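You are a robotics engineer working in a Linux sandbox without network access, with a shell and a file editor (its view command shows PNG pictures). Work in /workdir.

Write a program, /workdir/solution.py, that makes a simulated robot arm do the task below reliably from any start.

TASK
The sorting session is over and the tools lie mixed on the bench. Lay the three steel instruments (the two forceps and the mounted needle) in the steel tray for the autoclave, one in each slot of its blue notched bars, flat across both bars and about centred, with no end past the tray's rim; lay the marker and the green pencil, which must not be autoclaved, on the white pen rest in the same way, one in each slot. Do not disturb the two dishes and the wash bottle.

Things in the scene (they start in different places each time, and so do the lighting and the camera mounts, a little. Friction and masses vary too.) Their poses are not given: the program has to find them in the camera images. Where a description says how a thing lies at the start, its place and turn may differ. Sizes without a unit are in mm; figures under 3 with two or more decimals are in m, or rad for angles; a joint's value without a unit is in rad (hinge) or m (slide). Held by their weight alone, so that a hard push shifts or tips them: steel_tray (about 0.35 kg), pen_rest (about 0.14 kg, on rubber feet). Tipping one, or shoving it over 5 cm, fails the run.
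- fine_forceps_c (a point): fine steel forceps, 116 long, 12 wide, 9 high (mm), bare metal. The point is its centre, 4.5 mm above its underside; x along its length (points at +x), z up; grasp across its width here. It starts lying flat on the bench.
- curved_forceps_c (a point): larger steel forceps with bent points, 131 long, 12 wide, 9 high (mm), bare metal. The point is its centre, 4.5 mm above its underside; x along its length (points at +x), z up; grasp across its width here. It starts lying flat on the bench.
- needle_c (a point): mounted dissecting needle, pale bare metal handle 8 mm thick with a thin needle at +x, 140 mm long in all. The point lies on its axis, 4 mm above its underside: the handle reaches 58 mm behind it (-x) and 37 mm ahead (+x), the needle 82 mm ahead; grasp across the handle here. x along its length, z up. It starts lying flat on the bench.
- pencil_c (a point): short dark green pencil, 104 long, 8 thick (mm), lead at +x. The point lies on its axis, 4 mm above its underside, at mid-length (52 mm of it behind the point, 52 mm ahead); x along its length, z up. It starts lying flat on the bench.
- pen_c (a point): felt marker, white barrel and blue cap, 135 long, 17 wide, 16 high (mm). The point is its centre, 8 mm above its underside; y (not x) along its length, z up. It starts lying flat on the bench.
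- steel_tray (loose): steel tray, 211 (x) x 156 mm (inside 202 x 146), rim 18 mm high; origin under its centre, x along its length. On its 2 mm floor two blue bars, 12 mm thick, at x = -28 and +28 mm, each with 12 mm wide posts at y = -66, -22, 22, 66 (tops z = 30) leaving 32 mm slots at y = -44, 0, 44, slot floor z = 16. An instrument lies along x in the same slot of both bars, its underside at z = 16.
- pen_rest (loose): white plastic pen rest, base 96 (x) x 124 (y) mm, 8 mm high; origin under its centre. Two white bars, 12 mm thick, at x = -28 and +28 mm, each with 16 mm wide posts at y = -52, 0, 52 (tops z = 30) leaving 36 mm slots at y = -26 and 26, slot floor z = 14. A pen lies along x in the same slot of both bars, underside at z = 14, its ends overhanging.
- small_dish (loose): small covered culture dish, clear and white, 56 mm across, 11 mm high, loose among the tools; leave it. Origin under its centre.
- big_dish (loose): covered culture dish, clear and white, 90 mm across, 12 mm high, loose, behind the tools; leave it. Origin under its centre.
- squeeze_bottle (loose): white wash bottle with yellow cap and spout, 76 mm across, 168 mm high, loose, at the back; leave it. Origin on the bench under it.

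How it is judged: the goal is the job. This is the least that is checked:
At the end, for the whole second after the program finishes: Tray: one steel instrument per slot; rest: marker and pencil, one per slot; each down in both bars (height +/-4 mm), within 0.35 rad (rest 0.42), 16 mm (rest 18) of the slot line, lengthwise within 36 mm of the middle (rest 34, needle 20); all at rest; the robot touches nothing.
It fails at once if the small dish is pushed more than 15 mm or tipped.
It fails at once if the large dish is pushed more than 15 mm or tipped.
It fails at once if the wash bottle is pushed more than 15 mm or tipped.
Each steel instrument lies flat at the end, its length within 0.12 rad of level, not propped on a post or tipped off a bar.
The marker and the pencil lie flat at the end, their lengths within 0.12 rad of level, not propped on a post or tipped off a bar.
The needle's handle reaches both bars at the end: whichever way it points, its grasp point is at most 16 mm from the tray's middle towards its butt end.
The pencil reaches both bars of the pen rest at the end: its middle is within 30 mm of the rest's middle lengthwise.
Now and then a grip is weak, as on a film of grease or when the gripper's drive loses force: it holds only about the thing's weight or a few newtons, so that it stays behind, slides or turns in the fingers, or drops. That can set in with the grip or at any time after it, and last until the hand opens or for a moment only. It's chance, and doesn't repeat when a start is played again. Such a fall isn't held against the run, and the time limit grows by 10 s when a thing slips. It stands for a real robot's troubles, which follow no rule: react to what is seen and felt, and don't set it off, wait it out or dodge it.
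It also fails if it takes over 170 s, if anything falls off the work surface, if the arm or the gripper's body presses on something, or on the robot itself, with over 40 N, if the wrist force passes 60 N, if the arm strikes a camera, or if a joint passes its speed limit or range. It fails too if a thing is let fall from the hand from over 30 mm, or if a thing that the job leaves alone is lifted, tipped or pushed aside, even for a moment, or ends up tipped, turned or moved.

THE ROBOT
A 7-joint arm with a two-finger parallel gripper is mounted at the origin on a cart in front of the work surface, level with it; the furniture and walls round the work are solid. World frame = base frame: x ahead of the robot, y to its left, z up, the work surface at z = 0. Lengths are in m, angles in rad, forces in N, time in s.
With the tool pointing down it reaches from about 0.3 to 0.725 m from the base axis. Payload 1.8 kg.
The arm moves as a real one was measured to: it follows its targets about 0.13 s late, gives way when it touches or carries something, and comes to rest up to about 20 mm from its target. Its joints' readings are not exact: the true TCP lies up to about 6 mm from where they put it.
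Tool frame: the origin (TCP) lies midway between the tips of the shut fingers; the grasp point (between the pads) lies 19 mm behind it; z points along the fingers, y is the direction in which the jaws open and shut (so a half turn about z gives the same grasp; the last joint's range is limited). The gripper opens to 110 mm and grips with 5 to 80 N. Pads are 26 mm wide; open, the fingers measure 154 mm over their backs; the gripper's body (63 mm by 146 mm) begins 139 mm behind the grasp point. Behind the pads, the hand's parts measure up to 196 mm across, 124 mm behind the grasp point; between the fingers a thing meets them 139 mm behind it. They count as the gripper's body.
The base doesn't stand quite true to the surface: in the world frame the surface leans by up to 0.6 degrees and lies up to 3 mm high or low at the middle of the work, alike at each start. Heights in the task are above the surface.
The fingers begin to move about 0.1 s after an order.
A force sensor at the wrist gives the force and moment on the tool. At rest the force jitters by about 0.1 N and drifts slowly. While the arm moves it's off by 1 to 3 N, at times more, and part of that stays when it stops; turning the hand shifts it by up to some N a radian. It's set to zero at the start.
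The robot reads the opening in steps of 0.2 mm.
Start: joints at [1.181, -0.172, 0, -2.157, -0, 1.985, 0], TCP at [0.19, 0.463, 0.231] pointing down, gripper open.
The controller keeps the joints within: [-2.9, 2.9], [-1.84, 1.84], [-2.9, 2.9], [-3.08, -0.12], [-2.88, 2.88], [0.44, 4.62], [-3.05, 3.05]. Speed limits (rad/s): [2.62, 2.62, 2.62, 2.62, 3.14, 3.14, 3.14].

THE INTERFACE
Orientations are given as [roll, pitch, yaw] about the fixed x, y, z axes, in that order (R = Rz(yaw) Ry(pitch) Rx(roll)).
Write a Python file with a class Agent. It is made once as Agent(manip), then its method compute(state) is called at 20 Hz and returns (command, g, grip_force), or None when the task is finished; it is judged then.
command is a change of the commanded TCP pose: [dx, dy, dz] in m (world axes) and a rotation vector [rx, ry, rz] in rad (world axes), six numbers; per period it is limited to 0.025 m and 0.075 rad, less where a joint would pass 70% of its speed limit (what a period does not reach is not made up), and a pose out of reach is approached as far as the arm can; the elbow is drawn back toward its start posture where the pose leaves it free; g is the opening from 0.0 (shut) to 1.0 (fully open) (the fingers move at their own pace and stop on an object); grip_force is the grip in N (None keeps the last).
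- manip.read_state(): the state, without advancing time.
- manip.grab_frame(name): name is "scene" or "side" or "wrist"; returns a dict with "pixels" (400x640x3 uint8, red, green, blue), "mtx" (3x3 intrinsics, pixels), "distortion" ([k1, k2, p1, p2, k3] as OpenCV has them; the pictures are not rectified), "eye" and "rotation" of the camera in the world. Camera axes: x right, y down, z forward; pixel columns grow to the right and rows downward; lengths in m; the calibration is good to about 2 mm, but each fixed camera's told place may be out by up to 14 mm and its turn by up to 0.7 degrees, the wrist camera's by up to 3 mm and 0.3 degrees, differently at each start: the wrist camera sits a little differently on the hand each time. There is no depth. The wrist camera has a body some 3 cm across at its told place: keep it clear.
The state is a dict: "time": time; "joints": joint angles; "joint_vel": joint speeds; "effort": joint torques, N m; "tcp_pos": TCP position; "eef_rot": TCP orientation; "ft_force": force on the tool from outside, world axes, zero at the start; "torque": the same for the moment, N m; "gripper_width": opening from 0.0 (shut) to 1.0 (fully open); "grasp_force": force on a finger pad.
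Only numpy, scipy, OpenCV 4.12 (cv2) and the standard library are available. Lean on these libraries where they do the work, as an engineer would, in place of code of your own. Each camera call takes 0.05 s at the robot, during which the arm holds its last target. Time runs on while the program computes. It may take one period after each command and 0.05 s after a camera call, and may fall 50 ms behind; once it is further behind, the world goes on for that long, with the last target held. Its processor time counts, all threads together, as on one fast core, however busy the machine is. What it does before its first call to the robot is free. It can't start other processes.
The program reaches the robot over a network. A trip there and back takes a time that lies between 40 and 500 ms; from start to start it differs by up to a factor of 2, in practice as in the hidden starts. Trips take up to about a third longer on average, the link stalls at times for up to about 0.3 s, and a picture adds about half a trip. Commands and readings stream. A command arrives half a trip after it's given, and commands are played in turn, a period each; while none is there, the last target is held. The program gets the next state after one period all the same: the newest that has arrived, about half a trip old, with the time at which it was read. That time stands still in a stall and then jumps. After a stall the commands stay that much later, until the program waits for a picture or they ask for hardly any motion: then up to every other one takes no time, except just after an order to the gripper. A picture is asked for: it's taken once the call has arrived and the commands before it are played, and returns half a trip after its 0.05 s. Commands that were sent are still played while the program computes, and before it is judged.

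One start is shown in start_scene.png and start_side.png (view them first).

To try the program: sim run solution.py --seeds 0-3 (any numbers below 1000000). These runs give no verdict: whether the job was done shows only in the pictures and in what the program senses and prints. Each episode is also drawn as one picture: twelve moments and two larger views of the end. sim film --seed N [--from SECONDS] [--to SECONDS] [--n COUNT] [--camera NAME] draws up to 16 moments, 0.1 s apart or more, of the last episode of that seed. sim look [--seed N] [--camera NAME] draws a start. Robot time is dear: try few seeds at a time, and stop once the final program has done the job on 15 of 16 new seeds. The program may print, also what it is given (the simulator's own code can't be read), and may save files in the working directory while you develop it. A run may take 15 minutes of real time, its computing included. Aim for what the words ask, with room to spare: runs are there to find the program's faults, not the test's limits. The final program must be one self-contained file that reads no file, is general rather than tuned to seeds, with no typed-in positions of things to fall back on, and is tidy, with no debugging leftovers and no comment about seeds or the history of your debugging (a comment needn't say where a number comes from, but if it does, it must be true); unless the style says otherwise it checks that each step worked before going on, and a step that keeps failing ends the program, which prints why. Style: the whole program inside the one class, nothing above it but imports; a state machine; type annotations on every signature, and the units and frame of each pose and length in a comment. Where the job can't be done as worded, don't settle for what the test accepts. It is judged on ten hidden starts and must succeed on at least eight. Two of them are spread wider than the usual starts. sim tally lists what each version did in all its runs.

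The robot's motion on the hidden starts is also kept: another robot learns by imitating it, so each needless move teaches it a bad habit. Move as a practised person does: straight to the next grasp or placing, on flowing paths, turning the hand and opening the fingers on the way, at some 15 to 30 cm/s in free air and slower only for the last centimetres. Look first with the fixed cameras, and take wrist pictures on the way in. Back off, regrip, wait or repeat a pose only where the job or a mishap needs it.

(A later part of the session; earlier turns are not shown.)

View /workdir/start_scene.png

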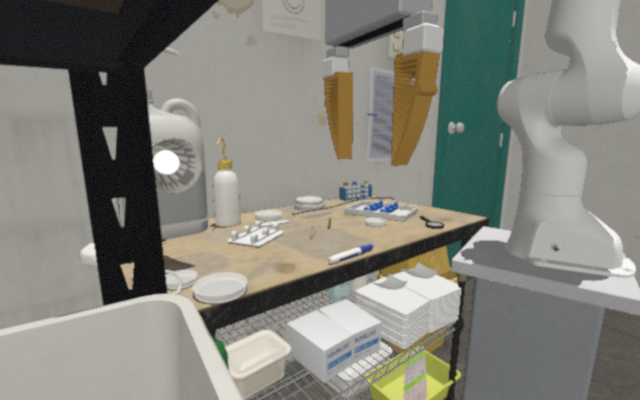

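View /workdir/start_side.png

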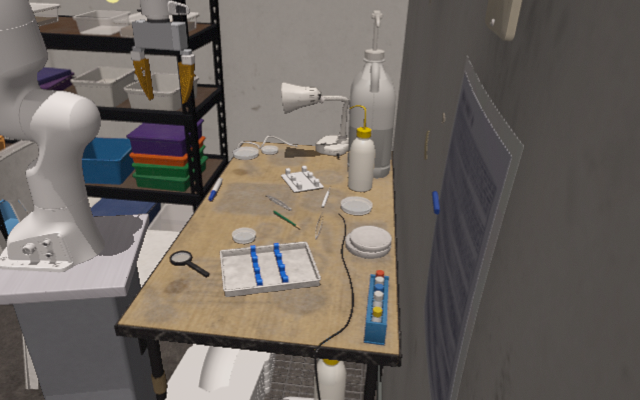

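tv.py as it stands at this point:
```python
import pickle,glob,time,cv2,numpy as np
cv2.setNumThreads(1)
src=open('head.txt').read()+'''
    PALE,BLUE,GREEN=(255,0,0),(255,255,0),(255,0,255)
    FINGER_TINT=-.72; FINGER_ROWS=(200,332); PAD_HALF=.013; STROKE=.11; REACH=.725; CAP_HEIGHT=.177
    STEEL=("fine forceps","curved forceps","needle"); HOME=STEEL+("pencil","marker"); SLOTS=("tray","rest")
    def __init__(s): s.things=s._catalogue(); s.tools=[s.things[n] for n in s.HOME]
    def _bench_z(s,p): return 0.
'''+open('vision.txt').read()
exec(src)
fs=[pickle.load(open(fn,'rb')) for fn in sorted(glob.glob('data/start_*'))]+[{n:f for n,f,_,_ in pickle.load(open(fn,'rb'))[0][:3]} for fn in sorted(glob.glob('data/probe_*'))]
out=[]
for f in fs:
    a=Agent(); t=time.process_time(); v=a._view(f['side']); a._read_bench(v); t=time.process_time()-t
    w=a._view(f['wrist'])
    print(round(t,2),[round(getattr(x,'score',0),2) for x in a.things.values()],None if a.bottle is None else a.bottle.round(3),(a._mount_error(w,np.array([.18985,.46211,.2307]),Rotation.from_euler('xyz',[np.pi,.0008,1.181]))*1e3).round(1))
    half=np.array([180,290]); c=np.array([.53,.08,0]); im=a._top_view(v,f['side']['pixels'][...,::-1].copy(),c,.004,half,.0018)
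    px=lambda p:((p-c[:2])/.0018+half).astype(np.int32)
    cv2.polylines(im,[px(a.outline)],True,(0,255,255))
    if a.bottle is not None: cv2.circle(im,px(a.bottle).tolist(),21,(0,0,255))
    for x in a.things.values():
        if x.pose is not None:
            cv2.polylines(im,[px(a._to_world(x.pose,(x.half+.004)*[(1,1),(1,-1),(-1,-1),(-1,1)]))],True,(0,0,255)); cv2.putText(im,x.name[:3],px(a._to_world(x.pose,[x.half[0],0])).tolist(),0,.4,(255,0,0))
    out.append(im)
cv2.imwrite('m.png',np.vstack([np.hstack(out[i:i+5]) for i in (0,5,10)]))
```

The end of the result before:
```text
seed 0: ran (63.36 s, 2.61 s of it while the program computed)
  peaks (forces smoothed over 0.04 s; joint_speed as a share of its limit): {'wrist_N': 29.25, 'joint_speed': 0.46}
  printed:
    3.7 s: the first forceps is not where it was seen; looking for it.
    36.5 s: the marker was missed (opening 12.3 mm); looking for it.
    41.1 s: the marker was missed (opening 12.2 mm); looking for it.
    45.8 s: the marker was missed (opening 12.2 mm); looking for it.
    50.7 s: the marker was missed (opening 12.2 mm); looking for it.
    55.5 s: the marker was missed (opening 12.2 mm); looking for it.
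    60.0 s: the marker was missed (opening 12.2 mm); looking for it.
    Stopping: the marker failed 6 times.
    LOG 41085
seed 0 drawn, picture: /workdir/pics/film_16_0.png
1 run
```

```bash
cd /workdir; sed -i 's/"fine forceps","curved forceps"/"first forceps","second forceps"/' tv.py; python3 tv.py; cat > show.py <<'E'
import pickle,sys,cv2,numpy as np
np.set_printoptions(precision=1,suppress=True,linewidth=170)
d=pickle.load(open('data/run_%s.pkl'%sys.argv[1],'rb'))
if sys.argv[2]=='ev': print('\n'.join(d['ev'])); print(np.array(d['frames'][-1]['touches'])*1e3)
if sys.argv[2]=='log':
    for l in d['log']:
        t=l['st']['time']
        if float(sys.argv[3])<=t<=float(sys.argv[4]): print('%.2f'%t,l['state'][:5],'z %.1f aim %.1f'%(l['hand'][2]*1e3,l['aim'][2]*1e3),'err',(l['hand']-l['aim'])[[0,1,5]]*1e3,'sag',l['sag'][:3]*1e3,'F',l['st']['ft_force'],'w %.1f/%.0f g %.1f'%(l['st']['gripper_width']*110,l['op']*1e3,l['st']['grasp_force']),'%d'%(l['cpu']*1e3))
if sys.argv[2]=='im':
    idx=[int(i) for i in sys.argv[3:]] or range(len(d['frames'])); o=[]
    for i in idx:
        f=d['frames'][i]; im=f['f']['pixels'][...,::-1].copy(); cv2.putText(im,'%d %.1f %s %s'%(i,f['st']['time'],f['state'],f['tool']),(5,390),0,.6,(0,255,255),2); o.append(im)
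    while len(o)%3: o.append(o[0]*0)
    cv2.imwrite('m2.png',np.vstack([np.hstack(o[i:i+3]) for i in range(0,len(o),3)]))
E
python3 show.py 41085 ev; python3 show.py 41085 log 5 15; python3 show.py 41085 im 2 3 4 5 6 7 8 9 10 11 12 13 14 15 16 17 18 -1
```

View /workdir/m2.png

```text
2.09 [0.94, 0.67, 0.95, 0.87, 0.93, 0.91, 0.94, 0.96, 0.96] [0.742 0.218] [-0.2  0.3  0. ]
2.02 [0.93, 0.92, 0.92, 0.89, 0.92, 0.87, 0.96, 0.93, 0.98] [0.739 0.371] [ 3.  -1.4  0. ]
1.86 [0.95, 0.94, 0.95, 0.84, 0.9, 0.88, 0.96, 0.97, 0.98] [0.769 0.298] [ 2.2 -0.6  0. ]
1.7 [0.67, 0.74, 0.89, 0.88, 0.81, 0.9, 0.89, 0.94, 0.94] [0.697 0.252] [1.4 0.4 0. ]
1.74 [0.93, 0, 0.93, 0.84, 0.92, 0.9, 0.93, 0.95, 0.98] [0.752 0.313] [-1.3 -0.7  0. ]
1.74 [0.94, 0.93, 0.96, 0.83, 0.9, 0.83, 0.95, 0.96, 0.97] [0.778 0.252] [2.2 0.9 0. ]
1.99 [0.94, 0.94, 0.95, 0.82, 0.75, 0.82, 0.98, 0.91, 0.92] [0.783 0.294] [2.5 2.  0. ]
2.1 [0.93, 0.61, 0.87, 0.85, 0.84, 0.9, 0.93, 0.96, 0.98] [0.727 0.347] [0. 0. 0.]
2.1 [0.91, 0.91, 0.95, 0.84, 0.87, 0.92, 0.95, 0.96, 0.9] [0.738 0.299] [0. 0. 0.]
1.86 [0.95, 0, 0.92, 0.89, 0.9, 0.93, 0.95, 0.97, 0.98] [0.74  0.272] [0.8 0.9 0. ]
2.15 [0, 0.84, 0.88, 0.84, 0.92, 0.94, 0.93, 0.95, 0.98] [0.783 0.264] [ 1.4 -1.8  0. ]
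2.07 [0.88, 0, 0.91, 0.92, 0.88, 0.94, 0.95, 0.96, 0.95] [0.731 0.354] [1.6 0.7 0. ]
2.28 [0.92, 0.77, 0.93, 0.89, 0.93, 0.89, 0.96, 0.91, 0.97] [0.742 0.248] [ 3.3 -0.3  0. ]
1.91 [0.91, 0, 0.89, 0.88, 0.9, 0.89, 0.9, 0.91, 0.97] [0.78  0.286] [ 3.  -0.6  0. ]
2.14 [0.92, 0.89, 0.94, 0.83, 0.89, 0.91, 0.94, 0.98, 0.98] [0.75  0.223] [2.7 2.3 0. ]
0.00 APPROACH first forceps hand=[ 1.900e-01  4.620e-01  2.310e-01 -1.000e-03  0.000e+00  1.181e+00] err=[-0.1  0.2  0.1 -0.   0.  -0.4] w=109.9
3.71   refit f2 first forceps ex0 ok0 sc0.60 sight0.60 d=[0. 0. 0.] 64ms
3.71   refit f2 first forceps ex0 ok0 sc0.60 sight0.60 d=[0. 0. 0.] 55ms
3.71 SEARCH first forceps hand=[ 0.37   0.235  0.077  0.014 -0.003  1.599] err=[ -6.3   0.9   4.7  14.4  -2.8 -30.3] w=34.4
3.89   refit f2 small dish ex0 ok1 sc0.94 sight1.00 d=[10. -2.  0.] 6ms
5.80 APPROACH first forceps hand=[ 0.336  0.234  0.165 -0.002 -0.006  0.051] err=[ 5.5 -1.3 -5.3 -1.8 -6.5 51.7] w=109.9
6.01   refit f3 first forceps ex0 ok1 sc0.80 sight1.00 d=[-0.2  0.3 -2.2] 56ms
7.71   refit f4 first forceps ex1 ok1 sc0.83 sight1.00 d=[ 1.3  0.8 -3. ] 15ms
7.71 GRASP first forceps hand=[ 3.730e-01  2.280e-01  7.800e-02 -1.000e-03  6.000e-03 -1.458e+00] err=[-10.7  -1.8   7.2  -0.9   5.9  51.9] w=34.4
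7.78   refit f4 second forceps ex0 ok1 sc0.70 sight1.00 d=[-3.8000e+00  5.0000e-01  3.1583e+03] 55ms
9.15 CARRY first forceps hand=[ 0.386  0.234  0.005  0.006  0.006 -1.521] err=[ 1.9  2.9  1.4  5.9  5.9 -5.2] w=9.5
11.10   refit f5 tray ex0 ok1 sc0.97 sight0.61 d=[-4.1  3.3 -2.5] 44ms
11.10 PLACE first forceps hand=[ 0.571  0.419  0.074 -0.028  0.021 -0.252] err=[ -4.9 -25.5  -1.6 -28.5  20.8 -56.3] w=9.5
15.21 CHECK first forceps hand=[ 0.579  0.418  0.032 -0.005  0.007 -0.193] err=[  6.9 -29.9  -0.9  -4.5   7.3   3.6] w=18.5
15.84 CHOOSE first forceps hand=[ 0.575  0.415  0.038 -0.016  0.014 -0.191] err=[  3.1 -32.1 -38.5 -16.   13.6   5.4] w=34.7
15.91   refit f6 needle ex0 ok1 sc0.95 sight1.00 d=[-4.5  8.3 35.3] 48ms
15.91 APPROACH needle hand=[ 0.574  0.415  0.041 -0.018  0.015 -0.191] err=[  1.9 -32.3 -36.  -18.3  15.5   6.5] w=34.9
17.23   refit f7 needle ex1 ok1 sc0.94 sight0.65 d=[ 1.8 -2.4 -8. ] 11ms
17.23 GRASP needle hand=[ 0.579  0.266  0.067 -0.001  0.008 -0.427] err=[-2.2 17.9 -7.7 -1.5  8.1 46.7] w=30.0
19.85 CARRY needle hand=[ 0.583  0.248  0.004  0.006  0.001 -0.484] err=[-0.3  1.7  1.7  6.1  0.9 -2.5] w=5.1
21.30   refit f8 tray ex1 ok1 sc0.95 sight0.60 d=[ 2.8 -0.  -3.1] 19ms
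21.30 PLACE needle hand=[ 0.555  0.411  0.074  0.019  0.007 -0.221] err=[ -9.8   6.9  -0.9  18.6   6.9 -23.6] w=5.1
22.81 CHECK needle hand=[ 0.571  0.407  0.032  0.001  0.001 -0.207] err=[ 3.6  2.5  0.5  1.3  1.  -6.8] w=12.9
23.62 APPROACH second forceps hand=[ 0.577  0.407  0.068  0.006 -0.015 -0.203] err=[  9.8   3.1  -8.1   5.6 -15.5  -3.7] w=34.7
25.42   refit f10 second forceps ex1 ok0 sc0.68 sight0.94 d=[0. 0. 0.] 7ms
25.42   refit f10 second forceps ex0 ok1 sc0.70 sight0.96 d=[-0.5  1.7  2.5] 55ms
25.42 GRASP second forceps hand=[ 0.464  0.119  0.08  -0.008  0.008  0.074] err=[ -4.4 -13.9   4.8  -8.    8.4  -3.2] w=34.4
25.58   refit f10 pencil ex0 ok1 sc0.97 sight0.87 d=[-1.8 -3.5 -0.7] 33ms
25.62   refit f10 marker ex0 ok1 sc0.97 sight1.00 d=[-3.4  4.7  5.5] 46ms
28.39 CARRY second forceps hand=[0.469 0.136 0.004 0.002 0.002 0.082] err=[0.7 1.2 1.4 1.8 1.6 2.4] w=9.5
30.38   refit f11 tray ex1 ok1 sc0.94 sight0.60 d=[ 0.3  0.1 -1.5] 23ms
30.38 PLACE second forceps hand=[ 0.559  0.37   0.068  0.014  0.02  -0.203] err=[-0.6  9.7 -6.6 14.  19.6 -3.4] w=9.5
32.03 CHECK second forceps hand=[ 0.56   0.361  0.02  -0.002  0.005 -0.202] err=[-0.1  0.1  0.5 -2.2  4.8 -0.4] w=19.4
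32.92 APPROACH marker hand=[ 0.567  0.364  0.073  0.004 -0.015 -0.202] err=[  7.    3.1  -3.4   4.1 -14.8  -1.4] w=34.9
34.59   refit f13 marker ex1 ok1 sc0.96 sight0.74 d=[-0.7 -0.4 -3.5] 15ms
34.59 GRASP marker hand=[ 0.529  0.077  0.076 -0.012  0.001  0.648] err=[ -3.3  -0.7   1.8 -12.5   1.  -31.9] w=38.6
36.45 SEARCH marker hand=[ 0.532  0.078  0.005  0.002 -0.008  0.678] err=[ 0.5  0.3  3.   1.9 -8.4  0.7] w=12.3
37.97 APPROACH marker hand=[0.494 0.084 0.171 0.016 0.01  0.039] err=[ 2.5  5.6  0.8 16.1  9.9 37.6] w=109.9
38.17   refit f14 marker ex0 ok1 sc0.97 sight1.00 d=[-0.2  0.2  2.7] 51ms
39.24   refit f15 marker ex1 ok1 sc0.96 sight0.81 d=[-0.6 -1.  -4.2] 11ms
39.24 GRASP marker hand=[0.522 0.08  0.076 0.    0.009 0.606] err=[-12.    0.2   1.7   0.1   9.3 -67.1] w=38.6
41.10 SEARCH marker hand=[ 0.536  0.079  0.004 -0.002 -0.003  0.671] err=[ 2.8 -0.3  1.1 -2.2 -3.  -1.9] w=12.2
42.62 APPROACH marker hand=[0.499 0.079 0.169 0.001 0.007 0.043] err=[ 3.   0.5 -1.   0.8  7.3 42.3] w=109.9
42.84   refit f16 marker ex0 ok1 sc0.97 sight1.00 d=[-0.2  0.2  2.5] 62ms
43.84   refit f17 marker ex1 ok1 sc0.96 sight0.80 d=[-0.7 -1.  -4.8] 13ms
43.84 GRASP marker hand=[ 0.522  0.078  0.076 -0.001  0.01   0.608] err=[-12.5   0.1   1.2  -1.1   9.8 -66.4] w=38.6
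45.77 SEARCH marker hand=[ 0.536  0.077  0.004 -0.002 -0.002  0.67 ] err=[ 2.  -0.4  1.1 -2.1 -2.3 -3.8] w=12.2
47.38 APPROACH marker hand=[ 0.501  0.074  0.172 -0.003  0.002  0.039] err=[ 4.7 -2.9  2.  -2.6  2.  38.3] w=109.9
47.62   refit f18 marker ex0 ok1 sc0.97 sight1.00 d=[-0.2  0.2  2.6] 43ms
48.61   refit f19 marker ex1 ok1 sc0.96 sight0.80 d=[-0.8 -1.1 -4.8] 15ms
48.61 GRASP marker hand=[ 0.521  0.079  0.078 -0.003  0.011  0.596] err=[-14.7   1.1   2.8  -3.1  10.8 -76.5] w=38.6
50.67 SEARCH marker hand=[ 0.536  0.077  0.004 -0.001 -0.002  0.669] err=[ 1.6 -0.   1.4 -1.1 -1.8 -2.5] w=12.2
52.22 APPROACH marker hand=[ 0.502  0.074  0.174 -0.003 -0.     0.043] err=[ 5.1 -2.8  3.7 -2.7 -0.2 41.8] w=109.9
52.48   refit f20 marker ex0 ok1 sc0.97 sight1.00 d=[-0.1  0.2  2.3] 45ms
53.47   refit f21 marker ex1 ok1 sc0.96 sight0.80 d=[-0.7 -1.  -4.5] 15ms
53.47 GRASP marker hand=[ 0.522  0.078  0.078 -0.003  0.01   0.597] err=[-14.4   1.3   3.7  -2.5   9.7 -74.1] w=38.6
55.48 SEARCH marker hand=[ 0.537  0.077  0.004 -0.    -0.002  0.668] err=[ 1.7  0.3  1.4 -0.1 -2.  -1.8] w=12.2
56.98 APPROACH marker hand=[ 0.499  0.074  0.171 -0.004  0.008  0.043] err=[ 1.8 -2.8  0.7 -4.3  7.5 42. ] w=109.9
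57.19   refit f22 marker ex0 ok1 sc0.97 sight1.00 d=[-0.1  0.2  3.2] 66ms
58.19   refit f23 marker ex1 ok1 sc0.96 sight0.80 d=[-0.9 -1.1 -4.5] 15ms
58.19 GRASP marker hand=[ 0.524  0.079  0.076 -0.002  0.009  0.604] err=[-12.5   1.9   1.5  -2.    9.3 -64.1] w=38.6
60.04 SEARCH marker hand=[ 0.538  0.077  0.004  0.001 -0.004  0.667] err=[ 2.5  0.6  1.4  0.9 -3.9 -1.2] w=12.2
61.52 DONE marker hand=[ 0.503  0.074  0.173 -0.003  0.003  0.038] err=[ 4.7 -2.6  2.7 -3.   2.7 37.8] w=109.9
[[386.2 233.8   4.7]
 [582.6 247.5   4.3]
 [468.9 135.9   4. ]]
5.00 SEARC z 117.4 aim 148.2 err [ 19.7  -0.2 425.1] sag [-2.1  2.3 -0.8] F [ 2.1 -1.2 -0.2] w 109.9/110 g 0.0 0
5.05 SEARC z 121.4 aim 151.9 err [ 20.3  -0.9 426.1] sag [-1.6  2.  -0.8] F [ 1.5 -1.  -0.6] w 109.9/110 g 0.0 1
5.09 SEARC z 124.7 aim 155.5 err [ 21.   -1.5 436.8] sag [-1.   1.7 -0.8] F [ 1.  -0.6 -1.4] w 109.9/110 g 0.0 0
5.13 SEARC z 127.9 aim 159.0 err [ 21.5  -1.9 446.2] sag [-0.4  1.4 -0.8] F [ 0.4 -1.3 -1.7] w 109.9/110 g 0.0 0
5.20 SEARC z 132.8 aim 162.4 err [ 20.6  -2.2 421.1] sag [-0.3  1.1 -0.8] F [ 2.2 -2.3 -1. ] w 109.9/110 g 0.0 0
5.22 SEARC z 134.5 aim 165.2 err [ 20.8  -2.3 438.2] sag [ 0.1  0.9 -0.8] F [ 3.4 -2.3  0. ] w 109.9/110 g 0.0 1
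5.29 SEARC z 139.2 aim 167.4 err [ 18.8  -2.3 394.1] sag [ 0.1  0.7 -0.8] F [ 3.  -2.1 -0.6] w 109.9/110 g 0.0 1
5.34 SEARC z 142.6 aim 168.8 err [ 17.1  -2.2 358. ] sag [ 0.1  0.6 -0.8] F [ 2.3 -1.4  0.1] w 109.9/110 g 0.0 0
5.38 SEARC z 144.8 aim 169.6 err [ 15.8  -2.1 331.3] sag [ 0.1  0.6 -0.8] F [ 2.3 -1.3 -0.1] w 109.9/110 g 0.0 1
5.44 SEARC z 149.3 aim 169.9 err [ 12.8  -1.8 259.4] sag [ 0.1  0.6 -0.8] F [ 2.3 -2.1  0.3] w 109.9/110 g 0.0 1
5.49 SEARC z 152.6 aim 170.0 err [ 10.8  -1.6 207.2] sag [ 0.1  0.6 -0.8] F [ 2.2 -2.8  0.6] w 109.9/110 g 0.0 0
5.54 APPRO z 164.6 aim 169.9 err [ 5.5 -1.3 51.7] sag [ 1.3  0.2 -1.6] F [ 2.4 -2.   0.8] w 109.9/34 g 0.0 161
5.95 APPRO z 164.8 aim 169.6 err [ 5.5 -1.8 47. ] sag [ 2.5 -0.2 -2.6] F [ 3.3 -2.7 -0.1] w 109.9/34 g 0.0 0
6.01 APPRO z 164.8 aim 168.7 err [ 5.1 -1.9 58.8] sag [ 3.5 -0.5 -3.5] F [ 3.  -2.4 -0.2] w 109.9/34 g 0.0 56
6.05 APPRO z 164.7 aim 167.2 err [ 4.3 -1.8 82.3] sag [ 4.2 -0.8 -4.3] F [ 2.9 -2.6 -0.2] w 109.9/34 g 0.0 0
6.10 APPRO z 164.7 aim 164.8 err [  2.8  -1.7 117.3] sag [ 4.6 -1.  -4.8] F [ 3.1 -2.1 -0.2] w 109.9/34 g 0.0 0
6.14 APPRO z 164.6 aim 161.7 err [  0.8  -1.5 162. ] sag [ 4.8 -1.1 -5.2] F [ 2.8 -2.5 -0.1] w 107.0/34 g 0.0 1
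6.21 APPRO z 164.5 aim 158.2 err [ -2.   -1.1 209.2] sag [ 4.8 -1.1 -5.6] F [ 2.8 -3.1 -0.1] w 87.2/34 g 0.0 1
6.24 APPRO z 164.4 aim 154.3 err [ -4.5  -0.7 262. ] sag [ 4.8 -1.1 -5.8] F [ 2.5 -3.  -0.3] w 74.5/34 g 0.0 0
6.31 APPRO z 164.4 aim 150.4 err [ -7.2   0.1 299.7] sag [ 4.8 -1.1 -6. ] F [ 2.3 -2.9 -0.3] w 48.6/34 g 0.0 0
6.36 APPRO z 164.4 aim 146.5 err [ -9.5   0.6 332.5] sag [ 4.8 -1.1 -6.1] F [ 2.8 -2.9 -0.2] w 39.3/34 g 0.0 1
6.38 APPRO z 164.4 aim 142.6 err [-11.6   0.8 381.6] sag [ 4.8 -1.1 -6.1] F [ 3.3 -2.9 -0.3] w 37.9/34 g 0.0 0
6.45 APPRO z 164.3 aim 138.6 err [-13.6   0.6 379.8] sag [ 4.8 -1.1 -6.1] F [ 2.8 -2.5 -0.1] w 35.1/34 g 0.0 1
6.50 APPRO z 163.9 aim 134.7 err [-15.5   0.  390.8] sag [ 4.8 -1.5 -6.1] F [ 1.5 -3.6 -0. ] w 34.7/34 g 0.0 0
6.56 APPRO z 162.7 aim 130.8 err [-17.1  -1.  388.5] sag [ 4.8 -2.  -6.1] F [ 1.  -4.9  0.2] w 34.5/34 g 0.0 0
6.60 APPRO z 161.2 aim 126.9 err [-18.3  -1.5 402. ] sag [ 4.8 -2.6 -6.1] F [ 2.2 -4.5  0.3] w 34.4/34 g 0.0 0
6.64 APPRO z 159.2 aim 123.0 err [-19.2  -2.  414.4] sag [ 4.8 -3.1 -6.1] F [ 3.  -4.3  0.7] w 34.4/34 g 0.0 1
6.68 APPRO z 156.7 aim 119.0 err [-19.9  -2.3 426. ] sag [ 4.8 -3.6 -6.1] F [ 4.1 -4.4  1.1] w 34.4/34 g 0.0 0
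6.76 APPRO z 151.2 aim 115.1 err [-19.2  -2.8 397.3] sag [ 4.8 -4.  -6.1] F [ 2.3 -5.   0.6] w 34.4/34 g 0.0 0
6.80 APPRO z 147.7 aim 111.2 err [-19.7  -2.8 410.1] sag [ 4.8 -4.4 -6.1] F [ 2.1 -5.2 -0.3] w 34.4/34 g 0.0 0
6.84 APPRO z 144.2 aim 107.3 err [-20.2  -2.6 422.9] sag [ 4.8 -4.7 -6.1] F [ 3.3 -5.5  0.7] w 34.4/34 g 0.0 0
6.90 APPRO z 139.1 aim 103.4 err [-20.   -2.3 415.3] sag [ 4.8 -4.9 -6.1] F [ 2.  -5.3  2. ] w 34.4/34 g 0.0 0
6.96 APPRO z 134.0 aim 99.4 err [-19.8  -1.8 406.7] sag [ 4.8 -4.9 -6.1] F [ 1.9 -5.7  0.6] w 34.4/34 g 0.0 0
7.01 APPRO z 129.5 aim 95.5 err [-20.   -1.4 407.4] sag [ 4.8 -4.9 -6.1] F [ 2.2 -5.8  0.4] w 34.4/34 g 0.0 0
7.03 APPRO z 127.3 aim 91.6 err [-21.1  -1.1 437.9] sag [ 4.8 -5.  -6.1] F [ 3.1 -6.6  0.3] w 34.4/34 g 0.0 1
7.11 APPRO z 120.7 aim 87.7 err [-20.4  -0.8 408.3] sag [ 4.8 -5.2 -6.1] F [ 1.8 -5.1  0.6] w 34.4/34 g 0.0 0
7.14 APPRO z 117.8 aim 83.8 err [-21.2  -0.6 427.4] sag [ 4.8 -5.4 -6.1] F [ 1.6 -5.2  1.4] w 34.4/34 g 0.0 0
7.20 APPRO z 112.9 aim 80.3 err [-20.9  -0.6 412.2] sag [ 4.8 -5.6 -6.1] F [ 1.4 -5.9  0.2] w 34.4/34 g 0.0 0
7.26 APPRO z 108.1 aim 77.2 err [-20.3  -0.6 389. ] sag [ 4.8 -5.9 -6.1] F [ 1.5 -5.4 -0.5] w 34.4/34 g 0.0 0
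7.29 APPRO z 105.4 aim 74.8 err [-20.3  -0.6 384.9] sag [ 4.6 -6.2 -6.1] F [ 0.7 -6.9 -0.6] w 34.4/34 g 0.0 0
7.36 APPRO z 100.1 aim 73.3 err [-18.6  -0.9 330.8] sag [ 4.6 -6.4 -6.1] F [ 1.7 -6.5  0.6] w 34.4/34 g 0.0 0
7.40 APPRO z 97.0 aim 72.4 err [-17.5  -1.1 296.5] sag [ 4.5 -6.6 -6.1] F [ 0.9 -6.3  1.1] w 34.4/34 g 0.0 0
7.46 GRASP z 77.8 aim 70.6 err [-10.7  -1.8  51.9] sag [ 3.  -7.1 -6.1] F [ 0.9 -5.7  0. ] w 34.4/34 g 0.0 36
7.75 GRASP z 76.7 aim 67.5 err [-10.7  -1.9  44.3] sag [ 1.6 -7.3 -6.1] F [ 0.1 -6.9 -0.4] w 34.4/34 g 0.0 1
7.78 GRASP z 76.2 aim 63.0 err [-10.8  -2.2  40.5] sag [ 0.3 -7.4 -5.7] F [ 0.7 -6.5 -0.7] w 34.4/34 g 0.0 57
7.85 GRASP z 75.9 aim 57.0 err [-10.7  -2.2  34.8] sag [-1.  -7.5 -5.1] F [ 0.7 -7.1 -0.1] w 34.4/34 g 0.0 0
7.90 GRASP z 76.0 aim 49.5 err [-10.4  -2.1  31.3] sag [-2.1 -7.5 -4.3] F [ 0.4 -6.8  0.3] w 34.4/34 g 0.0 1
7.96 GRASP z 76.2 aim 41.5 err [-9.5 -1.6 26.5] sag [-2.6 -7.4 -3.7] F [-0.  -7.2  0.3] w 34.4/34 g 0.0 1
8.00 GRASP z 76.0 aim 33.7 err [-8.6 -1.  23.4] sag [-2.7 -7.3 -3.4] F [-0.5 -7.5  0.6] w 34.4/34 g 0.0 0
8.06 GRASP z 74.7 aim 27.5 err [-7.   0.1 19.2] sag [-2.7 -7.  -3.4] F [ 0.4 -6.8  0.4] w 34.4/34 g 0.0 1
8.11 GRASP z 72.3 aim 24.2 err [-5.5  1.1 15.7] sag [-2.7 -6.7 -3.4] F [ 0.  -7.3  1.3] w 34.4/34 g 0.0 0
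8.16 GRASP z 68.7 aim 19.5 err [-4.   2.3 12. ] sag [-2.7 -6.2 -3.4] F [-0.5 -7.5  1. ] w 34.4/34 g 0.0 0
8.20 GRASP z 64.5 aim 13.3 err [-2.8  3.3  9. ] sag [-2.7 -5.6 -3.4] F [-0.7 -6.8  1.4] w 34.4/34 g 0.0 0
8.26 GRASP z 57.1 aim 8.6 err [-1.5  4.7  5.6] sag [-2.7 -4.8 -3.4] F [ 1.1 -7.6  0.6] w 34.4/34 g 0.0 0
8.28 GRASP z 53.5 aim 6.3 err [-1.2  5.1  4.4] sag [-2.7 -4.1 -3.4] F [ 0.9 -6.9  0.2] w 34.4/34 g 0.0 0
8.33 GRASP z 45.8 aim 4.8 err [-1.   5.8  2.4] sag [-2.7 -3.4 -3.4] F [ 0.6 -8.7  0.8] w 34.4/34 g 0.0 0
8.41 GRASP z 34.5 aim 3.3 err [-1.7  6.2  0. ] sag [-3.  -2.8 -3.4] F [ 0.1 -7.3  0. ] w 34.4/34 g 0.0 0
8.45 GRASP z 28.6 aim 1.8 err [-2.2  6.3 -1.3] sag [-3.5 -2.3 -3.4] F [-0.8 -7.2 -0.1] w 34.4/34 g 0.0 0
8.49 GRASP z 23.0 aim 0.3 err [-2.5  6.3 -2.6] sag [-4.  -1.9 -3.4] F [-0.1 -6.7  0.1] w 34.4/34 g 0.0 0
8.56 GRASP z 15.3 aim -1.2 err [-3.1  5.8 -4.6] sag [-4.6 -1.7 -3.4] F [-0.  -7.5 -0.8] w 34.4/34 g 0.0 0
8.60 GRASP z 11.5 aim -2.7 err [-3.4  5.4 -5.7] sag [-5.  -1.6 -3.4] F [ 0.4 -7.9 -1.5] w 34.4/34 g 0.0 1
8.65 GRASP z 7.9 aim -4.2 err [-3.3  4.7 -6.6] sag [-5.3 -1.6 -3.4] F [-0.1 -8.4 -1.3] w 34.4/34 g 0.0 0
8.71 GRASP z 5.1 aim -5.7 err [-2.7  3.9 -7.2] sag [-5.3 -1.6 -3.4] F [ 0.  -7.8 -0.1] w 34.4/34 g 0.0 1
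8.75 GRASP z 3.9 aim 2.9 err [-2.1  3.5 -7.4] sag [-5.3 -1.5 -3.4] F [-2.6 -6.1  6.9] w 34.4/0 g 4.1 0
8.79 GRASP z 3.7 aim 2.9 err [-2.   3.6 -7.3] sag [-5.3 -1.5 -3.4] F [-4.4 -7.5  9.4] w 34.4/0 g 4.7 1
8.85 GRASP z 3.8 aim 2.9 err [-1.9  3.6 -6.6] sag [-5.3 -1.5 -3.4] F [-4.4 -6.8  7.7] w 34.4/0 g 4.1 0
8.90 GRASP z 3.8 aim 2.9 err [-1.9  3.6 -5.9] sag [-5.3 -1.5 -3.4] F [-4.3 -7.3  7.8] w 34.4/0 g 4.0 1
8.95 GRASP z 3.8 aim 2.9 err [-1.9  3.7 -5.2] sag [-5.3 -1.5 -3.4] F [-4.6 -7.8  7.8] w 34.4/0 g 4.0 1
9.00 GRASP z 4.0 aim 2.9 err [-1.9  3.8 -4.6] sag [-5.3 -1.5 -3.4] F [-3.1 -8.3  5.7] w 33.8/0 g 2.9 0
9.05 GRASP z 4.4 aim 2.9 err [-0.1  4.  -3.8] sag [-5.3 -1.5 -3.4] F [-0.1 -7.3  0.6] w 22.9/0 g 0.2 0
9.10 GRASP z 4.6 aim 2.9 err [ 1.2  3.7 -4.1] sag [-5.3 -1.5 -3.4] F [-0.1 -7.2 -0.2] w 9.5/0 g 31.9 0
9.15 CARRY z 4.7 aim 3.3 err [ 1.9  2.9 -5.2] sag [-5.3 -1.5 -3.4] F [ 0.3 -7.2 -0.1] w 9.5/0 g 30.0 3
9.19 CARRY z 4.7 aim 5.3 err [ 2.3  2.3 -6.1] sag [-5.3 -1.5 -3.4] F [ 0.2 -7.8 -0.1] w 9.5/0 g 30.0 0
9.24 CARRY z 4.7 aim 9.9 err [ 2.6  1.7 -7. ] sag [-5.3 -1.5 -3.4] F [ 0.1 -7.3 -0.2] w 9.5/0 g 30.0 0
9.28 CARRY z 4.7 aim 17.6 err [ 2.8  1.4 -7.5] sag [-5.3 -1.5 -3.4] F [ 0.2 -7.4  0.2] w 9.5/0 g 30.0 0
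9.36 CARRY z 4.7 aim 27.9 err [ 2.9  1.2 -7.9] sag [-5.3 -1.5 -3.4] F [ 0.2 -7.1  0.1] w 9.5/0 g 30.0 0
9.40 CARRY z 4.7 aim 39.8 err [ 2.7  1.1 -8.9] sag [-5.3 -1.5 -3.4] F [ 0.1 -7.3  0.1] w 9.5/0 g 30.0 0
9.45 CARRY z 4.7 aim 51.6 err [  1.9   0.3 -13.9] sag [-5.3 -1.5 -3.4] F [ 0.1 -7.2 -0. ] w 9.5/0 g 30.0 1
9.45 CARRY z 4.7 aim 61.9 err [ -0.   -1.8 -27.1] sag [-5.3 -1.5 -3.4] F [ 0.1 -7.2 -0. ] w 9.5/0 g 30.0 1
9.56 CARRY z 5.5 aim 69.6 err [ -3.1  -5.1 -50.3] sag [-5.3 -1.5 -3.4] F [ 0.1 -7.4 -1.3] w 9.5/0 g 30.0 0
9.60 CARRY z 7.2 aim 74.2 err [ -7.9 -10.7 -86. ] sag [-5.3 -1.5 -3.4] F [ 0.6 -7.9 -0.2] w 9.5/0 g 30.0 0
9.65 CARRY z 10.6 aim 76.2 err [ -14.   -17.9 -132.6] sag [-5.3 -1.5 -3.4] F [ 0.5 -8.2 -1.3] w 9.5/0 g 30.0 1
9.71 CARRY z 16.7 aim 76.7 err [ -21.2  -26.6 -187. ] sag [-5.3 -1.5 -3.4] F [-0.6 -7.6 -2.5] w 9.5/0 g 30.0 0
9.76 CARRY z 24.4 aim 76.7 err [ -28.9  -35.7 -245.3] sag [-5.3 -1.5 -3.4] F [ 0.4 -7.7 -1.6] w 9.5/0 g 30.0 0
9.80 CARRY z 32.3 aim 76.7 err [ -36.5  -44.6 -303.3] sag [-5.3 -1.5 -3.4] F [-0.1 -7.6 -0.8] w 9.5/0 g 30.0 0
9.84 CARRY z 41.0 aim 76.7 err [ -43.5  -52.7 -355.8] sag [-5.3 -1.5 -3.4] F [-0.3 -7.4  0.1] w 9.5/0 g 30.0 0
9.91 CARRY z 55.6 aim 76.7 err [ -48.1  -57.9 -388.7] sag [-4.9 -1.5 -3.4] F [-0.6 -6.9 -0.5] w 9.5/0 g 30.0 0
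9.96 CARRY z 65.5 aim 76.7 err [ -52.6  -62.6 -416.5] sag [-4.9 -1.5 -3.4] F [-1.6 -7.9 -0.1] w 9.5/0 g 30.0 0
9.98 CARRY z 69.9 aim 76.7 err [ -58.9  -69.4 -457. ] sag [-4.9 -1.5 -3.4] F [-1.9 -6.8  0.3] w 9.5/0 g 30.0 0
10.04 CARRY z 78.5 aim 76.7 err [ -61.6  -71.1 -464.5] sag [-4.9 -1.5 -2.8] F [ 0.3 -6.3  0.2] w 9.5/0 g 30.0 1
10.10 CARRY z 85.0 aim 76.7 err [ -63.7  -71.9 -465. ] sag [-4.9 -1.5 -1.8] F [ 1.2 -7.5  1. ] w 9.5/0 g 30.0 0
10.15 CARRY z 88.9 aim 76.7 err [ -66.3  -73.5 -470.5] sag [-4.9 -1.5 -0.8] F [ 0.3 -5.7 -0.1] w 9.5/0 g 30.0 0
10.20 CARRY z 91.3 aim 76.7 err [ -68.3  -74.8 -473.8] sag [-4.9 -1.5  0.2] F [-0.3 -6.  -0.3] w 9.5/0 g 30.0 0
10.24 CARRY z 92.2 aim 76.7 err [ -70.9  -77.3 -485.7] sag [-4.9 -1.5  1.2] F [-1.5 -5.2  1.4] w 9.5/0 g 30.0 0
10.29 CARRY z 92.3 aim 76.7 err [ -71.9  -78.3 -487. ] sag [-4.9 -1.5  2.2] F [ 0.8 -7.3  1. ] w 9.5/0 g 30.0 0
10.36 CARRY z 91.1 aim 76.7 err [ -69.5  -76.  -467.9] sag [-4.9 -1.5  3.2] F [ 1.5 -8.  -0.1] w 9.5/0 g 30.0 0
10.39 CARRY z 90.1 aim 76.7 err [ -72.5  -79.5 -488.1] sag [-4.9 -1.5  4.2] F [ 1.7 -6.  -0.4] w 9.5/0 g 30.0 1
10.44 CARRY z 88.2 aim 76.7 err [ -72.4  -79.7 -488.1] sag [-4.9 -1.5  5.2] F [ 1.2 -4.4  0.2] w 9.5/0 g 30.0 1
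10.48 CARRY z 86.4 aim 76.7 err [ -73.6  -81.2 -496.9] sag [-4.9 -1.5  5.5] F [ 2.9 -6.5  0.4] w 9.5/0 g 30.0 0
10.56 CARRY z 83.0 aim 76.7 err [ -68.3  -75.4 -461.1] sag [-4.9 -1.5  5.5] F [ 3.4 -6.  -0.2] w 9.5/0 g 30.0 0
10.61 CARRY z 80.8 aim 76.7 err [ -66.4  -73.  -447.5] sag [-4.9 -1.5  5.5] F [ 3.1 -6.9 -0.3] w 9.5/0 g 30.0 0
10.65 CARRY z 79.1 aim 76.7 err [ -64.3  -70.5 -433.1] sag [-4.9 -1.5  5.5] F [ 3.5 -6.4  0.8] w 9.5/0 g 30.0 1
10.69 CARRY z 77.5 aim 76.7 err [ -60.5  -66.1 -406.6] sag [-4.9 -1.5  5.4] F [ 4.5 -5.9  1.4] w 9.5/0 g 30.0 0
10.72 CARRY z 76.4 aim 76.7 err [ -56.6  -61.7 -379.4] sag [-4.9 -1.5  5.2] F [ 4.  -5.5  0.1] w 9.5/0 g 30.0 0
10.80 PLACE z 73.6 aim 75.2 err [ -4.9 -25.5 -56.3] sag [-4.9 -2.8  3.9] F [ 1.4 -6.6  0.1] w 9.5/0 g 30.0 64
11.14 PLACE z 73.8 aim 72.2 err [ -1.2 -26.5 -47.4] sag [-4.9 -4.1  3.5] F [ -0.1 -16.3   4.5] w 9.5/0 g 30.0 0
11.20 PLACE z 73.9 aim 67.7 err [  2.5 -27.6 -38.2] sag [-4.7 -5.5  3.2] F [ -0.2 -16.2   3.8] w 9.5/0 g 30.0 0
11.25 PLACE z 74.0 aim 61.7 err [  4.2 -28.6 -32.8] sag [-4.3 -6.8  3. ] F [ -0.1 -16.9   3.9] w 9.5/0 g 30.0 0
11.30 PLACE z 74.1 aim 54.5 err [  4.9 -29.  -29.2] sag [-4.  -8.1  2.9] F [ -0.6 -17.6   3.7] w 9.5/0 g 30.0 0
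11.36 PLACE z 74.0 aim 49.6 err [  5.  -28.9 -26.7] sag [-3.7 -9.5  2.8] F [  1.4 -17.5   4.4] w 9.5/0 g 30.0 0
11.41 PLACE z 73.9 aim 47.2 err [  5.  -28.9 -26.4] sag [ -3.6 -10.8   2.8] F [  1.5 -18.    5.2] w 9.5/0 g 30.0 0
11.46 PLACE z 73.8 aim 45.9 err [  5.1 -28.8 -25.3] sag [ -3.5 -12.1   2.8] F [  0.5 -20.6   7.6] w 9.5/0 g 30.0 0
11.50 PLACE z 73.7 aim 45.3 err [  5.4 -28.7 -22.8] sag [ -3.4 -13.5   2.8] F [ -1.1 -22.4   9.9] w 9.5/0 g 30.0 0
11.54 PLACE z 73.5 aim 45.0 err [  5.9 -28.5 -19.2] sag [ -3.1 -14.8   2.8] F [ -1.5 -24.1  12.6] w 9.5/0 g 30.0 1
11.61 PLACE z 72.7 aim 44.8 err [  7.5 -28.1 -14.1] sag [ -2.4 -16.1   2.8] F [ -1.2 -24.4  14.1] w 9.5/0 g 30.0 0
11.63 PLACE z 72.3 aim 44.8 err [  8.3 -28.  -12.7] sag [ -1.5 -17.5   3. ] F [ -0.6 -24.5  14.8] w 9.5/0 g 30.0 0
11.70 PLACE z 71.1 aim 44.7 err [ 10.4 -27.8 -10.1] sag [ -0.2 -18.8   4. ] F [ -0.1 -25.   14.6] w 9.5/0 g 30.0 0
11.75 PLACE z 70.3 aim 44.7 err [ 11.7 -27.7  -8.9] sag [  1.2 -20.    5. ] F [  0.3 -25.8  14.8] w 9.5/0 g 30.0 0
11.81 PLACE z 69.7 aim 44.7 err [ 12.8 -27.7  -7.7] sag [  2.5 -20.    6. ] F [ -0.2 -26.   15.3] w 9.5/0 g 30.0 0
11.85 PLACE z 69.4 aim 44.7 err [ 13.3 -27.7  -7. ] sag [  3.8 -20.    7. ] F [ -0.3 -26.9  15.7] w 9.5/0 g 30.0 0
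11.90 PLACE z 69.3 aim 44.7 err [ 13.7 -27.8  -6.2] sag [  5.2 -20.    8. ] F [  0.1 -27.9  16.3] w 9.5/0 g 30.0 0
11.95 PLACE z 69.0 aim 44.7 err [ 14.3 -28.   -6. ] sag [  6.5 -20.    9. ] F [  3.4 -26.3  12.9] w 9.5/0 g 30.0 1
11.99 PLACE z 68.4 aim 44.7 err [ 15.  -28.1  -6.1] sag [  7.8 -20.   10. ] F [  3.7 -26.4  13.3] w 9.5/0 g 30.0 0
12.06 PLACE z 66.8 aim 44.7 err [ 16.5 -28.3  -6.4] sag [  9.2 -20.   11. ] F [  3.9 -26.3  13.7] w 9.5/0 g 30.0 1
12.10 PLACE z 65.8 aim 44.7 err [ 17.4 -28.3  -6.6] sag [ 10.5 -20.   12. ] F [  4.3 -26.7  14.2] w 9.5/0 g 30.0 2
12.15 PLACE z 64.5 aim 44.7 err [ 18.2 -28.4  -6.8] sag [ 11.8 -20.   13. ] F [  4.9 -27.2  15. ] w 9.5/0 g 30.0 0
12.21 PLACE z 63.0 aim 44.7 err [ 19.  -28.5  -7.1] sag [ 13.2 -20.   14. ] F [  4.7 -27.2  15.1] w 9.5/0 g 30.0 0
12.25 PLACE z 61.9 aim 44.7 err [ 19.5 -28.6  -7.3] sag [ 14.5 -20.   15. ] F [  5.4 -25.8  14.6] w 9.5/0 g 30.0 0
12.30 PLACE z 60.5 aim 44.7 err [ 19.8 -28.6  -8. ] sag [ 15.8 -20.   15. ] F [  5.5 -26.   14.3] w 9.5/0 g 30.0 0
12.34 PLACE z 59.3 aim 44.7 err [ 19.8 -28.6  -9.3] sag [ 17.2 -20.   15. ] F [  6.1 -25.8  14.9] w 9.5/0 g 30.0 0
12.39 PLACE z 57.9 aim 44.7 err [ 19.6 -28.5 -11.1] sag [ 18.5 -20.   15. ] F [  6.  -25.9  14.2] w 9.5/0 g 30.0 0
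12.45 PLACE z 56.5 aim 44.7 err [ 19.2 -28.4 -13.5] sag [ 19.8 -20.   15. ] F [  6.6 -25.9  14.5] w 9.5/0 g 30.0 0
12.51 PLACE z 55.2 aim 44.7 err [ 18.7 -28.4 -15.8] sag [ 20. -20.  15.] F [  7.8 -25.4  14. ] w 9.5/0 g 30.0 2
12.55 PLACE z 54.5 aim 44.7 err [ 18.4 -28.3 -17.3] sag [ 20. -20.  15.] F [  7.9 -25.8  14.7] w 9.5/0 g 30.0 0
12.60 PLACE z 53.8 aim 44.7 err [ 18.  -28.3 -18.8] sag [ 20. -20.  15.] F [  8.4 -25.9  14.7] w 9.5/0 g 30.0 0
12.66 PLACE z 53.2 aim 44.7 err [ 17.6 -28.3 -19.8] sag [ 20. -20.  15.] F [  8.6 -26.6  14.7] w 9.5/0 g 30.0 0
12.68 PLACE z 53.0 aim 44.7 err [ 17.5 -28.3 -19.8] sag [ 20. -20.  15.] F [  8.4 -26.8  14.6] w 9.5/0 g 30.0 0
12.75 PLACE z 52.7 aim 44.7 err [ 17.4 -28.3 -19.4] sag [ 20. -20.  15.] F [  8.7 -26.2  14.3] w 9.5/0 g 30.0 0
12.80 PLACE z 52.4 aim 44.7 err [ 17.4 -28.2 -18.6] sag [ 20. -20.  15.] F [  9.4 -25.5  13.8] w 9.5/0 g 30.0 0
12.85 PLACE z 52.3 aim 44.7 err [ 17.4 -28.1 -17.7] sag [ 20. -20.  15.] F [  9.8 -25.3  13.4] w 9.5/0 g 30.0 0
12.90 PLACE z 52.2 aim 44.7 err [ 17.4 -28.  -16.9] sag [ 20. -20.  15.] F [ 10.4 -24.7  12.6] w 9.5/0 g 30.0 1
12.93 PLACE z 52.2 aim 44.7 err [ 17.4 -27.9 -16.5] sag [ 20. -20.  15.] F [ 10.7 -24.8  12.3] w 9.5/0 g 30.0 0
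13.00 PLACE z 52.1 aim 44.7 err [ 17.2 -27.7 -15.9] sag [ 20. -20.  15.] F [ 11.5 -24.   11.5] w 9.5/0 g 30.0 0
13.05 PLACE z 52.0 aim 44.7 err [ 17.1 -27.6 -15.9] sag [ 20. -20.  15.] F [ 11.7 -23.7  11.1] w 9.5/0 g 30.0 0
13.09 PLACE z 51.9 aim 44.7 err [ 16.9 -27.6 -15.9] sag [ 20. -20.  15.] F [ 11.9 -23.2  10.7] w 9.5/0 g 30.0 2
13.13 PLACE z 51.8 aim 44.7 err [ 16.8 -27.5 -15.8] sag [ 20. -20.  15.] F [ 11.6 -23.4  11.1] w 9.5/0 g 30.0 0
13.19 PLACE z 51.7 aim 44.7 err [ 16.6 -27.4 -15.3] sag [ 20. -20.  15.] F [ 11.8 -23.   10.9] w 9.5/0 g 30.0 0
13.26 PLACE z 51.6 aim 44.7 err [ 16.5 -27.3 -14.4] sag [ 20. -20.  15.] F [ 11.8 -23.   10.6] w 9.5/0 g 30.0 0
13.31 PLACE z 51.5 aim 44.7 err [ 16.4 -27.2 -13.5] sag [ 20. -20.  15.] F [ 11.9 -23.1  10.6] w 9.5/0 g 30.0 0
13.35 PLACE z 51.4 aim 44.7 err [ 16.3 -27.2 -12.7] sag [ 20. -20.  15.] F [ 12.  -22.9  10.7] w 9.5/0 g 30.0 0
13.40 PLACE z 51.3 aim 44.7 err [ 16.3 -27.2 -11.6] sag [ 20. -20.  15.] F [ 11.9 -22.8  10.6] w 9.5/0 g 30.0 0
13.46 PLACE z 51.1 aim 44.7 err [ 16.1 -27.2  -8.9] sag [ 20. -20.  15.] F [  9.9 -24.1  11.4] w 9.5/0 g 30.0 0
13.51 PLACE z 50.9 aim 44.7 err [ 16.1 -27.3  -6.6] sag [ 20. -20.  15.] F [ 11.  -21.3   7.6] w 9.5/0 g 30.0 0
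13.55 PLACE z 50.6 aim 44.7 err [ 15.9 -27.3  -4.2] sag [ 20. -20.  15.] F [  9.3 -22.8   7.1] w 9.5/0 g 30.0 1
13.60 PLACE z 49.0 aim 44.7 err [ 14.9 -27.9  -0.4] sag [ 20. -20.  15.] F [  8.6 -24.    6.2] w 9.5/0 g 30.0 0
13.65 PLACE z 46.6 aim 44.7 err [ 13.4 -28.6   2.9] sag [ 20. -20.  15.] F [  7.6 -25.1   6.4] w 9.5/0 g 30.0 0
13.70 PLACE z 44.2 aim 44.7 err [ 12.  -29.2   5.2] sag [ 20.  -20.   14.8] F [  7.9 -25.2   6.8] w 9.5/0 g 30.0 0
13.76 PLACE z 41.9 aim 44.7 err [ 10.9 -29.6   7.3] sag [ 20.  -20.   14.1] F [  8.  -25.1   7. ] w 9.5/0 g 30.0 0
13.81 PLACE z 40.7 aim 44.7 err [ 10.3 -29.7   8.4] sag [ 20.  -20.   13.2] F [  7.4 -25.2   7.5] w 9.5/0 g 30.0 0
13.85 PLACE z 40.2 aim 44.7 err [ 10.  -29.7   9. ] sag [ 20.  -20.   12.4] F [  7.7 -24.6   7.3] w 9.5/0 g 30.0 0
13.91 PLACE z 40.0 aim 44.7 err [  9.8 -29.6   9.1] sag [ 20.  -20.   11.7] F [  7.6 -24.4   6.8] w 9.5/0 g 30.0 1
13.95 PLACE z 39.9 aim 44.7 err [  9.7 -29.5   8.9] sag [ 20.  -20.   11.3] F [  7.2 -24.3   6.5] w 9.5/0 g 30.0 0
14.01 PLACE z 39.9 aim 44.7 err [  9.6 -29.5   8.4] sag [ 20. -20.  11.] F [  6.9 -24.7   6.8] w 9.5/0 g 30.0 1
14.06 PLACE z 39.9 aim 44.7 err [  9.6 -29.4   8.2] sag [ 20.  -20.   10.7] F [  6.7 -24.8   6.8] w 9.5/0 g 30.0 0
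14.10 PLACE z 39.8 aim 44.7 err [  9.5 -29.4   8. ] sag [ 20.  -20.   10.5] F [  6.4 -25.1   7.2] w 9.5/0 g 30.0 0
14.13 PLACE z 39.8 aim 43.2 err [  9.5 -29.4   7.9] sag [ 20.  -20.   10.4] F [  6.3 -25.4   7.1] w 9.5/0 g 30.0 1
14.20 PLACE z 39.8 aim 40.2 err [  9.5 -29.4   7.8] sag [ 20.  -20.   10.3] F [  6.1 -25.6   7.5] w 9.5/0 g 30.0 1
14.24 PLACE z 39.8 aim 35.7 err [  9.5 -29.4   7.7] sag [ 20.  -20.    9.9] F [  6.  -25.7   7.9] w 9.5/0 g 30.0 1
14.30 PLACE z 39.7 aim 30.2 err [  9.5 -29.4   7.7] sag [ 20.  -20.    9.4] F [  6.  -25.7   8.1] w 9.5/0 g 30.0 0
14.35 PLACE z 39.7 aim 27.4 err [  9.5 -29.4   7.6] sag [ 20.  -20.    8.8] F [  6.  -25.9   8.3] w 9.5/0 g 30.0 0
14.41 PLACE z 39.7 aim 25.9 err [  9.5 -29.4   7.6] sag [ 20.  -20.    8.2] F [  5.9 -26.    8.5] w 9.5/0 g 30.0 0
14.45 PLACE z 39.6 aim 24.4 err [  9.4 -29.5   7.4] sag [ 20.  -20.    7.8] F [  6.5 -25.4   8.4] w 9.5/0 g 30.0 0
14.50 PLACE z 39.3 aim 22.9 err [  9.1 -29.5   6.7] sag [ 20.  -20.    7.8] F [  8.8 -23.2   7.5] w 9.5/0 g 30.0 0
14.55 PLACE z 38.5 aim 21.4 err [  8.6 -29.6   6.1] sag [ 20.  -20.    7.8] F [  8.2 -23.9   7.4] w 9.5/0 g 30.0 0
14.60 PLACE z 37.0 aim 19.9 err [  7.9 -29.7   5.7] sag [ 20.  -20.    7.8] F [  7.9 -24.    7.3] w 9.5/0 g 30.0 0
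14.66 PLACE z 34.7 aim 18.4 err [  7.1 -29.8   5.4] sag [ 20.  -20.    7.8] F [  7.3 -24.5   7.2] w 9.5/0 g 30.0 0
14.71 PLACE z 33.3 aim 16.9 err [  6.8 -29.8   5.6] sag [ 20.  -20.    7.8] F [  6.9 -25.1  11.3] w 9.5/0 g 30.2 0
14.75 PLACE z 32.9 aim 15.4 err [  6.9 -29.9   5.7] sag [ 20.  -20.    7.8] F [  6.  -26.1  12.3] w 9.5/0 g 30.2 0
14.79 PLACE z 32.8 aim 13.9 err [  7.  -29.9   5.8] sag [ 20.  -20.    8.8] F [  5.9 -26.2  12.6] w 9.5/0 g 30.3 1
14.85 PLACE z 32.7 aim 12.4 err [  7.  -30.    5.7] sag [ 20.  -20.    9.8] F [  5.2 -26.9  13.8] w 9.5/0 g 30.3 0
14.90 PLACE z 32.6 aim 31.6 err [  7.1 -30.    5.6] sag [ 20.  -20.   10.8] F [  5.1 -27.   14.4] w 9.5/24 g 30.3 1
14.93 PLACE z 32.5 aim 31.6 err [  7.1 -30.    5.5] sag [ 20.  -20.   10.8] F [  5.2 -27.   14.9] w 9.5/24 g 30.3 1
14.98 PLACE z 32.3 aim 31.6 err [  7.2 -30.    5.4] sag [ 20.  -20.   10.8] F [  4.8 -27.   15.9] w 9.5/24 g 30.4 0
```

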